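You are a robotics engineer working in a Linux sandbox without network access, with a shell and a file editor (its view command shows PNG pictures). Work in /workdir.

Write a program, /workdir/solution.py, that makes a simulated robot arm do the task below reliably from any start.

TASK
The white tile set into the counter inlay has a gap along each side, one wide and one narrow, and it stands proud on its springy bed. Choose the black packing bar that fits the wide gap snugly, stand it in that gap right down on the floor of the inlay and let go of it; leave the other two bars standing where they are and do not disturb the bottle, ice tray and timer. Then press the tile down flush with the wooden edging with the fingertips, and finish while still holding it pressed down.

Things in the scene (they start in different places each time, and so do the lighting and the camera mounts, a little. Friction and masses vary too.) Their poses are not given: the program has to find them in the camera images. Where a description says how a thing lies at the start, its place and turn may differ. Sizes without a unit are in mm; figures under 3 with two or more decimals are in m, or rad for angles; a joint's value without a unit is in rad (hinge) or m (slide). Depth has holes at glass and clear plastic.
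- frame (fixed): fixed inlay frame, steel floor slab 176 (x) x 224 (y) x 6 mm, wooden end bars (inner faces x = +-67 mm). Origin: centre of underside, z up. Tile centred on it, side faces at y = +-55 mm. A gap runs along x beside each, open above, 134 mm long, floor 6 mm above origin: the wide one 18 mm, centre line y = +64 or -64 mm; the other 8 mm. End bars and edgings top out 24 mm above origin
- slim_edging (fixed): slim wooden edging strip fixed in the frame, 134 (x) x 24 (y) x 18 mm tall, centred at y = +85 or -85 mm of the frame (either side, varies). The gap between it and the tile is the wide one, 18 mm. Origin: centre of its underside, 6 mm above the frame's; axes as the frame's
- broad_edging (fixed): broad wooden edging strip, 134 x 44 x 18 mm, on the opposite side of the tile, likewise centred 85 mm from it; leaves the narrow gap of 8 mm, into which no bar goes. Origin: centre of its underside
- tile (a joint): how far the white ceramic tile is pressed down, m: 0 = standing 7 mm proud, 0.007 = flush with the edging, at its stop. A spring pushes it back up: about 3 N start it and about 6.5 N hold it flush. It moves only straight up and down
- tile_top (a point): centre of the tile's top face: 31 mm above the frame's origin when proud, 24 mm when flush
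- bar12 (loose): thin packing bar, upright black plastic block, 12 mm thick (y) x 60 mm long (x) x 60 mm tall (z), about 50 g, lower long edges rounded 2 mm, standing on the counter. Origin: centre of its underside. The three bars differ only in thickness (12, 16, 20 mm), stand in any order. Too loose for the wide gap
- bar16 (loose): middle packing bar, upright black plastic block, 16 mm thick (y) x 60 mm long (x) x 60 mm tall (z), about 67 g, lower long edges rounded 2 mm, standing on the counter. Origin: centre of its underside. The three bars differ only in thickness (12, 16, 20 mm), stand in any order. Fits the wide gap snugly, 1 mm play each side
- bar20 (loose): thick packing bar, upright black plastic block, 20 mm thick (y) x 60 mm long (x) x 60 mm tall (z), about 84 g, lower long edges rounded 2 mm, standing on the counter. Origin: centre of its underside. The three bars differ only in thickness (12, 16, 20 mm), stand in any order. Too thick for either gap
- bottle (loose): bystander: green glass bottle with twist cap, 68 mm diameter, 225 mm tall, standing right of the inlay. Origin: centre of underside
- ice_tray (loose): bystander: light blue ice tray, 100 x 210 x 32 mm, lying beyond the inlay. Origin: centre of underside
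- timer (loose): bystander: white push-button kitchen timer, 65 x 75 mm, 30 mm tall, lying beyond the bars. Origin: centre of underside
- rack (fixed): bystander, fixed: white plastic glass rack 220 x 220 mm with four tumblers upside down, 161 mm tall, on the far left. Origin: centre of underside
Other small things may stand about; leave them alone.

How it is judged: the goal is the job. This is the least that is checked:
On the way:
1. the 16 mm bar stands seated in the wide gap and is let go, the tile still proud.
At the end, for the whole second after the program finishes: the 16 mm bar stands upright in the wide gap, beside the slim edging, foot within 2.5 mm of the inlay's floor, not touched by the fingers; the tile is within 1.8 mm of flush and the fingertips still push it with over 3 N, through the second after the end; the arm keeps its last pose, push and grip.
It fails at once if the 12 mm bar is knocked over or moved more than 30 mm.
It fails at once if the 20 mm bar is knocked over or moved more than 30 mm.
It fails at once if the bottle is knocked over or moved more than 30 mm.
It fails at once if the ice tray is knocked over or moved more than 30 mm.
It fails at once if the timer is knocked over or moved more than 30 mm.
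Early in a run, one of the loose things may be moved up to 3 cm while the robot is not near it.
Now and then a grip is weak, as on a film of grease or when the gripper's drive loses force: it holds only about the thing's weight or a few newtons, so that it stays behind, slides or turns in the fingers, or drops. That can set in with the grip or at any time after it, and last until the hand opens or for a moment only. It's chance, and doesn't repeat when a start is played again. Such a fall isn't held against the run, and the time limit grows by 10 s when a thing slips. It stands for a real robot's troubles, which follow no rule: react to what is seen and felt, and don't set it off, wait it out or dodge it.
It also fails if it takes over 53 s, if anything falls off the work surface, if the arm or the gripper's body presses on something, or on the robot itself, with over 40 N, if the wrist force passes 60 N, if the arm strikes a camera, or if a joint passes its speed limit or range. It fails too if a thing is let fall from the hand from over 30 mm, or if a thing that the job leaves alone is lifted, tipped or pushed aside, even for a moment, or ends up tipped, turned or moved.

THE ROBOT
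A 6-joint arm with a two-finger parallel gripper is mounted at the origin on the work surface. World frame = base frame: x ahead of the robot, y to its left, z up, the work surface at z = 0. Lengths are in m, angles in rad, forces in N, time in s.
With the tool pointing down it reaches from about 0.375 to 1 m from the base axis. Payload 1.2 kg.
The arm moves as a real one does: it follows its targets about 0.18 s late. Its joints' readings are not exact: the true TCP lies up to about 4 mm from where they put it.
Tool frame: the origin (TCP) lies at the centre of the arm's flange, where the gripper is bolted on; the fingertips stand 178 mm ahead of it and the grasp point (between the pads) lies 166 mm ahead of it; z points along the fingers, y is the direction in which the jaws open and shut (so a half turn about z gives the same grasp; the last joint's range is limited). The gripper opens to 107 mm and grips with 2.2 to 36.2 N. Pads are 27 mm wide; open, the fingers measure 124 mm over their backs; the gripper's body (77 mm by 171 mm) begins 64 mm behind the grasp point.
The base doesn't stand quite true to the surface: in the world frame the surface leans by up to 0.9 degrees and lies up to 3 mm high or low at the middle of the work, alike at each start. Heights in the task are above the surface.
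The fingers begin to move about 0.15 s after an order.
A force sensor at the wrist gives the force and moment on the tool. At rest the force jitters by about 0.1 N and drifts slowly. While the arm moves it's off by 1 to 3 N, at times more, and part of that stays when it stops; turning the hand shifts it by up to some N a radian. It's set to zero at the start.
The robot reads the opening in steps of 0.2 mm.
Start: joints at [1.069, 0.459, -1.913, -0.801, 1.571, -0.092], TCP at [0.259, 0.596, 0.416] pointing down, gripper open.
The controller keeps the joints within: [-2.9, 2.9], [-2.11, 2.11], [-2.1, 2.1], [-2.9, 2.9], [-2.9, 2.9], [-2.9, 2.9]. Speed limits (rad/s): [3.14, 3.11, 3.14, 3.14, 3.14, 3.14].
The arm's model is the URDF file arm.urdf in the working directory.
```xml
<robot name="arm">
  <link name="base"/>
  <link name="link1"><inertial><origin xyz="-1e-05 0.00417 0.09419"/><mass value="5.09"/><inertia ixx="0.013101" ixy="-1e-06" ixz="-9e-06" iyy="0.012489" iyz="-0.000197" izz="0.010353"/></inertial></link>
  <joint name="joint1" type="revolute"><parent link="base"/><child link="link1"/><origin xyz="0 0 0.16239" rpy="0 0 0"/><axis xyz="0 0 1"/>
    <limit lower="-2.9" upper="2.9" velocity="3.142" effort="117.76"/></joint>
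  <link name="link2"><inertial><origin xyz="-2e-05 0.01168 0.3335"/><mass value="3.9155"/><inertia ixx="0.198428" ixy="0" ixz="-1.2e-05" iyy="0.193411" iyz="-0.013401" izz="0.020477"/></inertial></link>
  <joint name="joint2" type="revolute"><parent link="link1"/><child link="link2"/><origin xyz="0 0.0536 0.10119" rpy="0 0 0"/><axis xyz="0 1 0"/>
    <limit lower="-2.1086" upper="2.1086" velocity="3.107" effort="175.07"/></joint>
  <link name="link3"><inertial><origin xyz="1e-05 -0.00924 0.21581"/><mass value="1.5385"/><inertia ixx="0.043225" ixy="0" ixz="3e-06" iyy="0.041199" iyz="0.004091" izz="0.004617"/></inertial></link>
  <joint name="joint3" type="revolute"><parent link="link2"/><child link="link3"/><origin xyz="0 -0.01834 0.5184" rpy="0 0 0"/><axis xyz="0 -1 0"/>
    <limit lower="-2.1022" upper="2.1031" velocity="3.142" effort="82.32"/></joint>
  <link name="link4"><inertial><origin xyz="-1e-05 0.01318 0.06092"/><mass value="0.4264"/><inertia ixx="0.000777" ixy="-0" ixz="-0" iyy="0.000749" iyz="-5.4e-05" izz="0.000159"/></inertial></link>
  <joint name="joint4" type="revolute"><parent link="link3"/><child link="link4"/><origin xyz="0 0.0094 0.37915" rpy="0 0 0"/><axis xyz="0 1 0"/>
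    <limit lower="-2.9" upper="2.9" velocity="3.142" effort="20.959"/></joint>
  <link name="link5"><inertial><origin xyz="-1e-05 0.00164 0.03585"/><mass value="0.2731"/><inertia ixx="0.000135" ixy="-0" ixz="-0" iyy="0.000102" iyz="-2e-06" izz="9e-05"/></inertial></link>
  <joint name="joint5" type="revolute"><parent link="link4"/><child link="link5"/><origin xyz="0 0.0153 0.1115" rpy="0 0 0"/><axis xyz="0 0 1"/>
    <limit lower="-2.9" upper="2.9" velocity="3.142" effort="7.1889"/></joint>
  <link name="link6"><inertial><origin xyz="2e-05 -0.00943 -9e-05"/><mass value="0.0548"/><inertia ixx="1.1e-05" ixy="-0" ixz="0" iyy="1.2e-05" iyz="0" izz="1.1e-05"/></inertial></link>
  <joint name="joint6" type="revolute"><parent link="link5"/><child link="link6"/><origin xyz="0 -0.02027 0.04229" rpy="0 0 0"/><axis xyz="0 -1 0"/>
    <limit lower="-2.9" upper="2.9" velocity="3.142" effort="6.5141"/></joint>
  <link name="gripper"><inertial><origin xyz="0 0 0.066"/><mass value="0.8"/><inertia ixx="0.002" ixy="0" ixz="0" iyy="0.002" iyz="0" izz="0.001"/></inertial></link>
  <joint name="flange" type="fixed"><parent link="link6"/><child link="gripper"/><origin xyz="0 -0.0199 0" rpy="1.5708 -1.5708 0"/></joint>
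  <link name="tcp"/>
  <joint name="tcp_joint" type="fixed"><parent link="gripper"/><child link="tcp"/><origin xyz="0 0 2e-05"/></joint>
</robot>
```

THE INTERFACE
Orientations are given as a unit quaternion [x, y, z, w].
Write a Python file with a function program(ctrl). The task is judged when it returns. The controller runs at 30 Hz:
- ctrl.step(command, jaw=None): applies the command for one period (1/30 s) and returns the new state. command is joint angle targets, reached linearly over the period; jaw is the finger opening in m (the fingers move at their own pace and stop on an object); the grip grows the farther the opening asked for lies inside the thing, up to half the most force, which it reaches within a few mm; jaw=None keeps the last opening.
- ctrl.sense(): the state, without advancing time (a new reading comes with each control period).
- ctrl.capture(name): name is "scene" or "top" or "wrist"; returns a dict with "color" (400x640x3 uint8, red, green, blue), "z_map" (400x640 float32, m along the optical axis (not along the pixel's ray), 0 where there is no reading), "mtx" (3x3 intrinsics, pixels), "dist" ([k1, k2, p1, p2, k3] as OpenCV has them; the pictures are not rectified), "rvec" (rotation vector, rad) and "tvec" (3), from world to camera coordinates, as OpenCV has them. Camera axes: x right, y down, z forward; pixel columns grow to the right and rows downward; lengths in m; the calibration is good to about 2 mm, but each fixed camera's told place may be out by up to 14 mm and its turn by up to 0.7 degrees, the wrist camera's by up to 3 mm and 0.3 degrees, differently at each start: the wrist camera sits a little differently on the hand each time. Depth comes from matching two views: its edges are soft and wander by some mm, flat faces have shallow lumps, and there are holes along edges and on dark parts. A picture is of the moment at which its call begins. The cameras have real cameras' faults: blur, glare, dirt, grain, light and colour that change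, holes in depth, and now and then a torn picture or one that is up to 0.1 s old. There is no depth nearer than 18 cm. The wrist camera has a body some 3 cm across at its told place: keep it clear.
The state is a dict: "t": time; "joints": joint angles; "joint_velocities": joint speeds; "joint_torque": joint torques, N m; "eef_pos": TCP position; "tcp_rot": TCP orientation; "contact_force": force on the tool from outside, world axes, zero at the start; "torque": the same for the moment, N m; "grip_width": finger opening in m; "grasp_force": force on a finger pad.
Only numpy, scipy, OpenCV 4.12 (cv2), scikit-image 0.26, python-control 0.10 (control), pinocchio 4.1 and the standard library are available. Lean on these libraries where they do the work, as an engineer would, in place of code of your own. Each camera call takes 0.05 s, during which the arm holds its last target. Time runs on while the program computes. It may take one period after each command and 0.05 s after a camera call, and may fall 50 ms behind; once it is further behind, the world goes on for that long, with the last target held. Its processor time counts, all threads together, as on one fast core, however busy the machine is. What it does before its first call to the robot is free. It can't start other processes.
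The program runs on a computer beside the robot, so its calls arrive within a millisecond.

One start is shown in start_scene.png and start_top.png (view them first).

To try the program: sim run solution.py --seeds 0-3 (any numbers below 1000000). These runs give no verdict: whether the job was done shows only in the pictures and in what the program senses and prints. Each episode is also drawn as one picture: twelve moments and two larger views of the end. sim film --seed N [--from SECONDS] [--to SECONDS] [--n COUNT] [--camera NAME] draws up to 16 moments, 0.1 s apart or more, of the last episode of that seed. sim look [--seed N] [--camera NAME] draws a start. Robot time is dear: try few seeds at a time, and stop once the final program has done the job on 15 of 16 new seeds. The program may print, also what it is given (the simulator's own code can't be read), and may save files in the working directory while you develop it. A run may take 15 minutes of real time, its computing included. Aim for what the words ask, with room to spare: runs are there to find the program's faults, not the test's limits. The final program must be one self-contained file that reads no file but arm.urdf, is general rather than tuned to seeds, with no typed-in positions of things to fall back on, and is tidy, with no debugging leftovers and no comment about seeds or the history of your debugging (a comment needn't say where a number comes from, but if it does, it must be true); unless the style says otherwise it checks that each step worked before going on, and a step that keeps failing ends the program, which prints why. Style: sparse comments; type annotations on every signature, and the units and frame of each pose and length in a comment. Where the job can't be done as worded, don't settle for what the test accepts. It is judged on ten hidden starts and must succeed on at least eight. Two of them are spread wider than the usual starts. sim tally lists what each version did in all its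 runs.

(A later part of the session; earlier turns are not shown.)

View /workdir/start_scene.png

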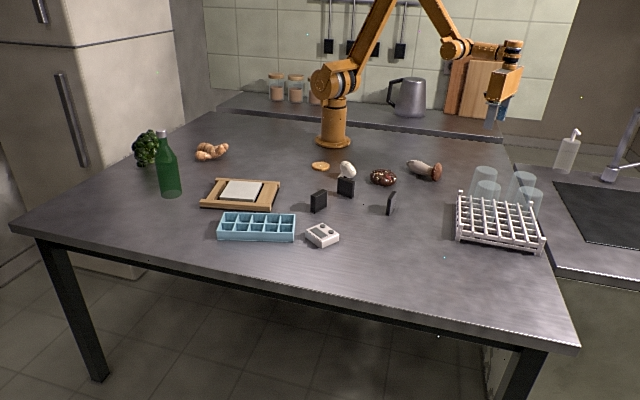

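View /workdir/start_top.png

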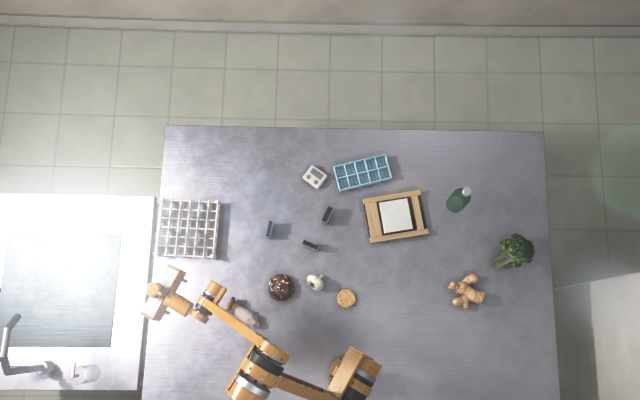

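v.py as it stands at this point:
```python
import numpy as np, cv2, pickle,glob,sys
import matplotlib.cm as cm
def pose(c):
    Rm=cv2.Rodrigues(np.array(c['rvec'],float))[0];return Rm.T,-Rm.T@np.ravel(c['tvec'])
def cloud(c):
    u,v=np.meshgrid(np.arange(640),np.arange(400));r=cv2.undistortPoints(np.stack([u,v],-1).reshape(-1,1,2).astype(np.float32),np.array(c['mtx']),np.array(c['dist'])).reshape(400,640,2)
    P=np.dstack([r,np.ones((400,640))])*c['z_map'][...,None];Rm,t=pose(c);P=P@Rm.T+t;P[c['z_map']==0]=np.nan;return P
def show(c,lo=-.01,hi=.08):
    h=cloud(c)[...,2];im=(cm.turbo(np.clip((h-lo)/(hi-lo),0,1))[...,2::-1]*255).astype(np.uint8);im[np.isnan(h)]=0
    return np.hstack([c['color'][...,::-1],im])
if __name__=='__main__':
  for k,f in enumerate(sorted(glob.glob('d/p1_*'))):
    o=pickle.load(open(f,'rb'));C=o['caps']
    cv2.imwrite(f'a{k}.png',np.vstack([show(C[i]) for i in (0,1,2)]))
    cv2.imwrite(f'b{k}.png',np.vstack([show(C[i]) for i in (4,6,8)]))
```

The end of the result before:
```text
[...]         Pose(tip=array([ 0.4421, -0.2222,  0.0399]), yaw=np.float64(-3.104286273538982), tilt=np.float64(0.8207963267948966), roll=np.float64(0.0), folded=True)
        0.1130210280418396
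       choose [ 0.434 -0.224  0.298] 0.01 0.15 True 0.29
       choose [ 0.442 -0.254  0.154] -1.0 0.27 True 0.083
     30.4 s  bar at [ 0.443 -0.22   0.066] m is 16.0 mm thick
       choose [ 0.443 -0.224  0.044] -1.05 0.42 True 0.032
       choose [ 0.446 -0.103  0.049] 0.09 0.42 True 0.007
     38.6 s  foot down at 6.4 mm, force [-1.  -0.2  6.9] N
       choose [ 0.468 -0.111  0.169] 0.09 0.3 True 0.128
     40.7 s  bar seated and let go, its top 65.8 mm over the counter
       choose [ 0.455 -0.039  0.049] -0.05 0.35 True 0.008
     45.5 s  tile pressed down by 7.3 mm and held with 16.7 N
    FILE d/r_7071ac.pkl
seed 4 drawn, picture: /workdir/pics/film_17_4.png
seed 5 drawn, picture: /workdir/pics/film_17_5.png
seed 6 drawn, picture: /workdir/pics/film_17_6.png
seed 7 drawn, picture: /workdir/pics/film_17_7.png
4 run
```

```bash
cd /workdir; cat > z.py <<'E'
from v import *
rows=[]
for sd,t,c,u in((5,15.9,[.4477,-.0365,.0469],[-.4467,-.88,.16]),(6,16.1,[.6084,-.1091,.0533],[-.145,-.989,0]),(7,17.2,[.4434,-.103,.05],[0,-.986,-.165])):
    C=pickle.load(open(f'd/s{sd}.pkl','rb'))['caps'];k=min(C,key=lambda k:abs(k['s']['t']-t))
    p=cv2.projectPoints(np.array([c,np.array(c)+.02*np.array(u)]),np.array(k['rvec']),np.array(k['tvec']),np.array(k['mtx']),np.array(k['dist']))[0].reshape(2,2).astype(int)
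    im=(255*(k['color'][...,::-1]/255.)**.55).astype(np.uint8).copy();cv2.arrowedLine(im,tuple(p[0].tolist()),tuple(p[1].tolist()),(0,0,255),1,tipLength=.3)
    x,y=p[0];rows.append(cv2.resize(cv2.getRectSubPix(im,(150,150),(float(x),float(y))),None,fx=4,fy=4,interpolation=cv2.INTER_CUBIC))
cv2.imwrite('m.png',np.hstack(rows))
E
python3 z.py; sim film --seed 7 --from 14.8 --to 15.9 --n 12 --camera wrist;sim film --seed 5 --from 13.5 --to 14.6 --n 12 --camera wrist
```

View /workdir/m.png

View /workdir/pics/film_17_6.png

```text
picture: /workdir/pics/part_0_7.png
picture: /workdir/pics/part_1_5.png
```

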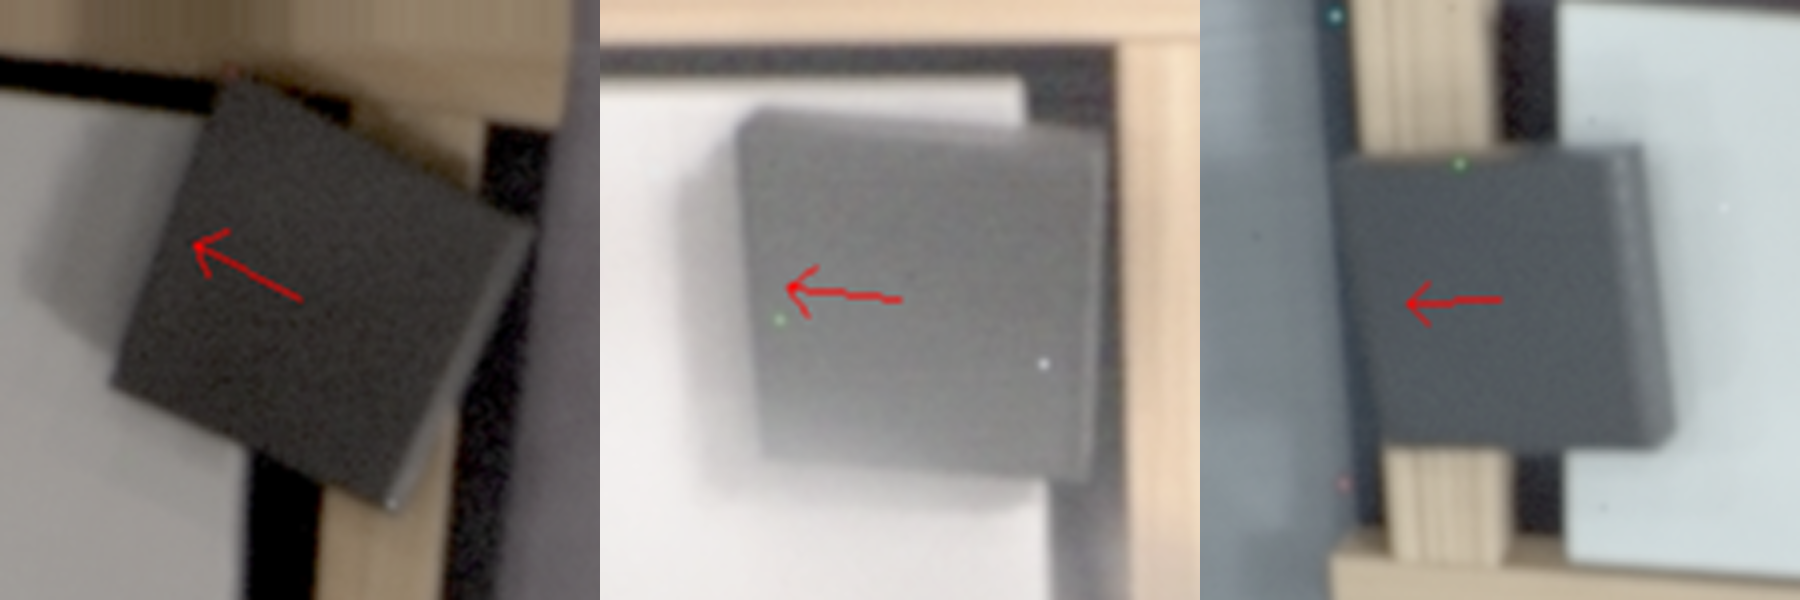

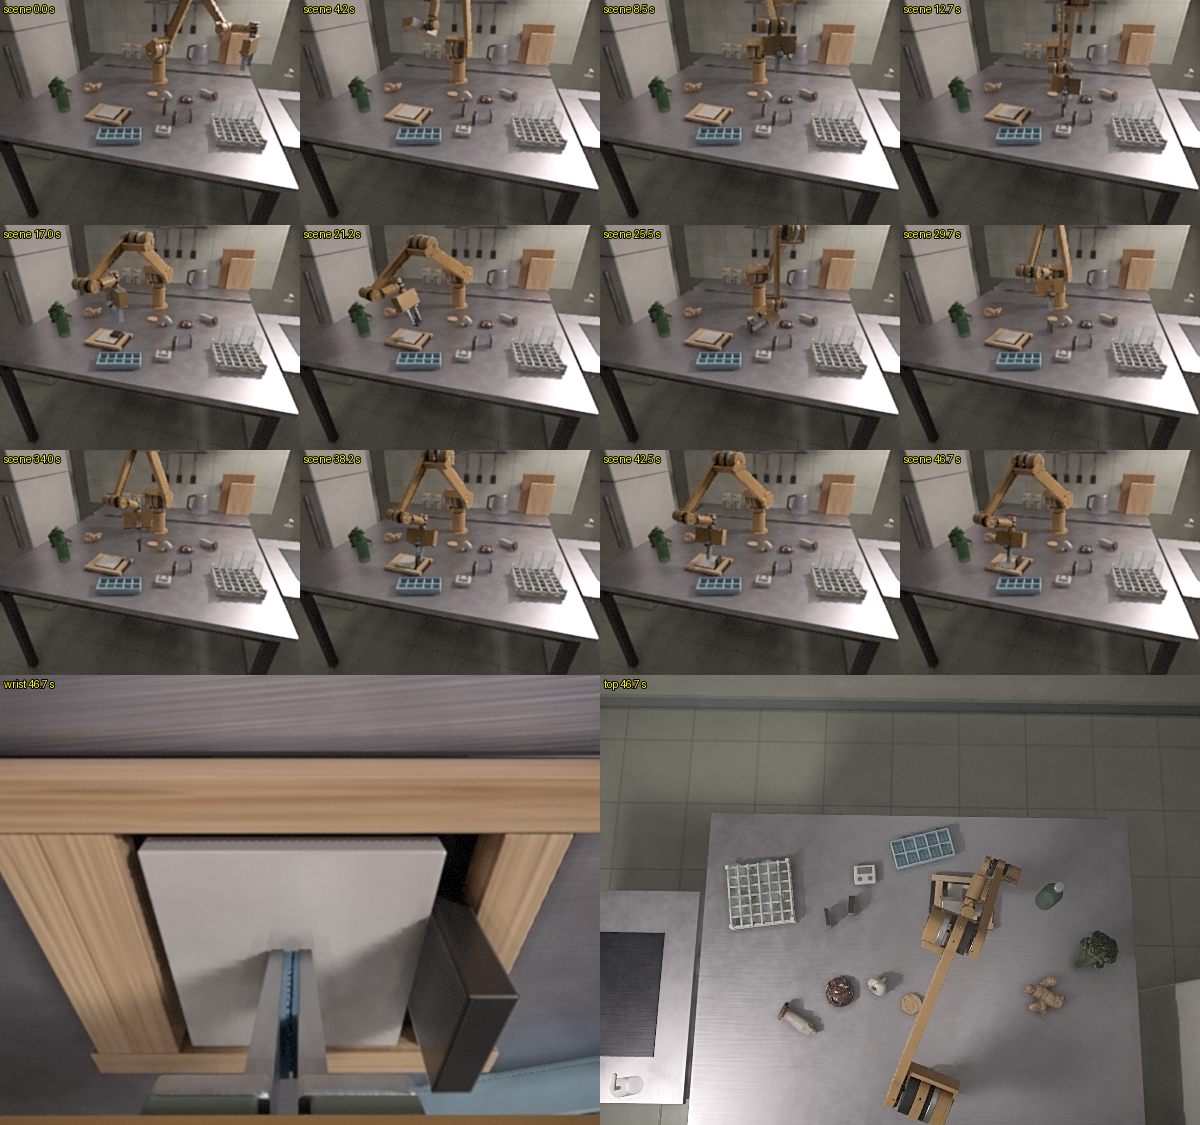

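View /workdir/pics/part_0_7.png

```bash
cd /workdir; python3 -c "
import cv2,numpy as np
I=[cv2.imread(f'pics/film_17_{s}.png')[675:,:600] for s in (4,5,6,7)]
I=[i[200:450,350:600] if k in(1,2) else i[200:450,0:250] for k,i in enumerate(I)]
cv2.imwrite('m.png',cv2.resize((255*(np.hstack(I)/255.)**.7).astype(np.uint8),None,fx=2,fy=2,interpolation=cv2.INTER_CUBIC))"
```

View /workdir/m.png

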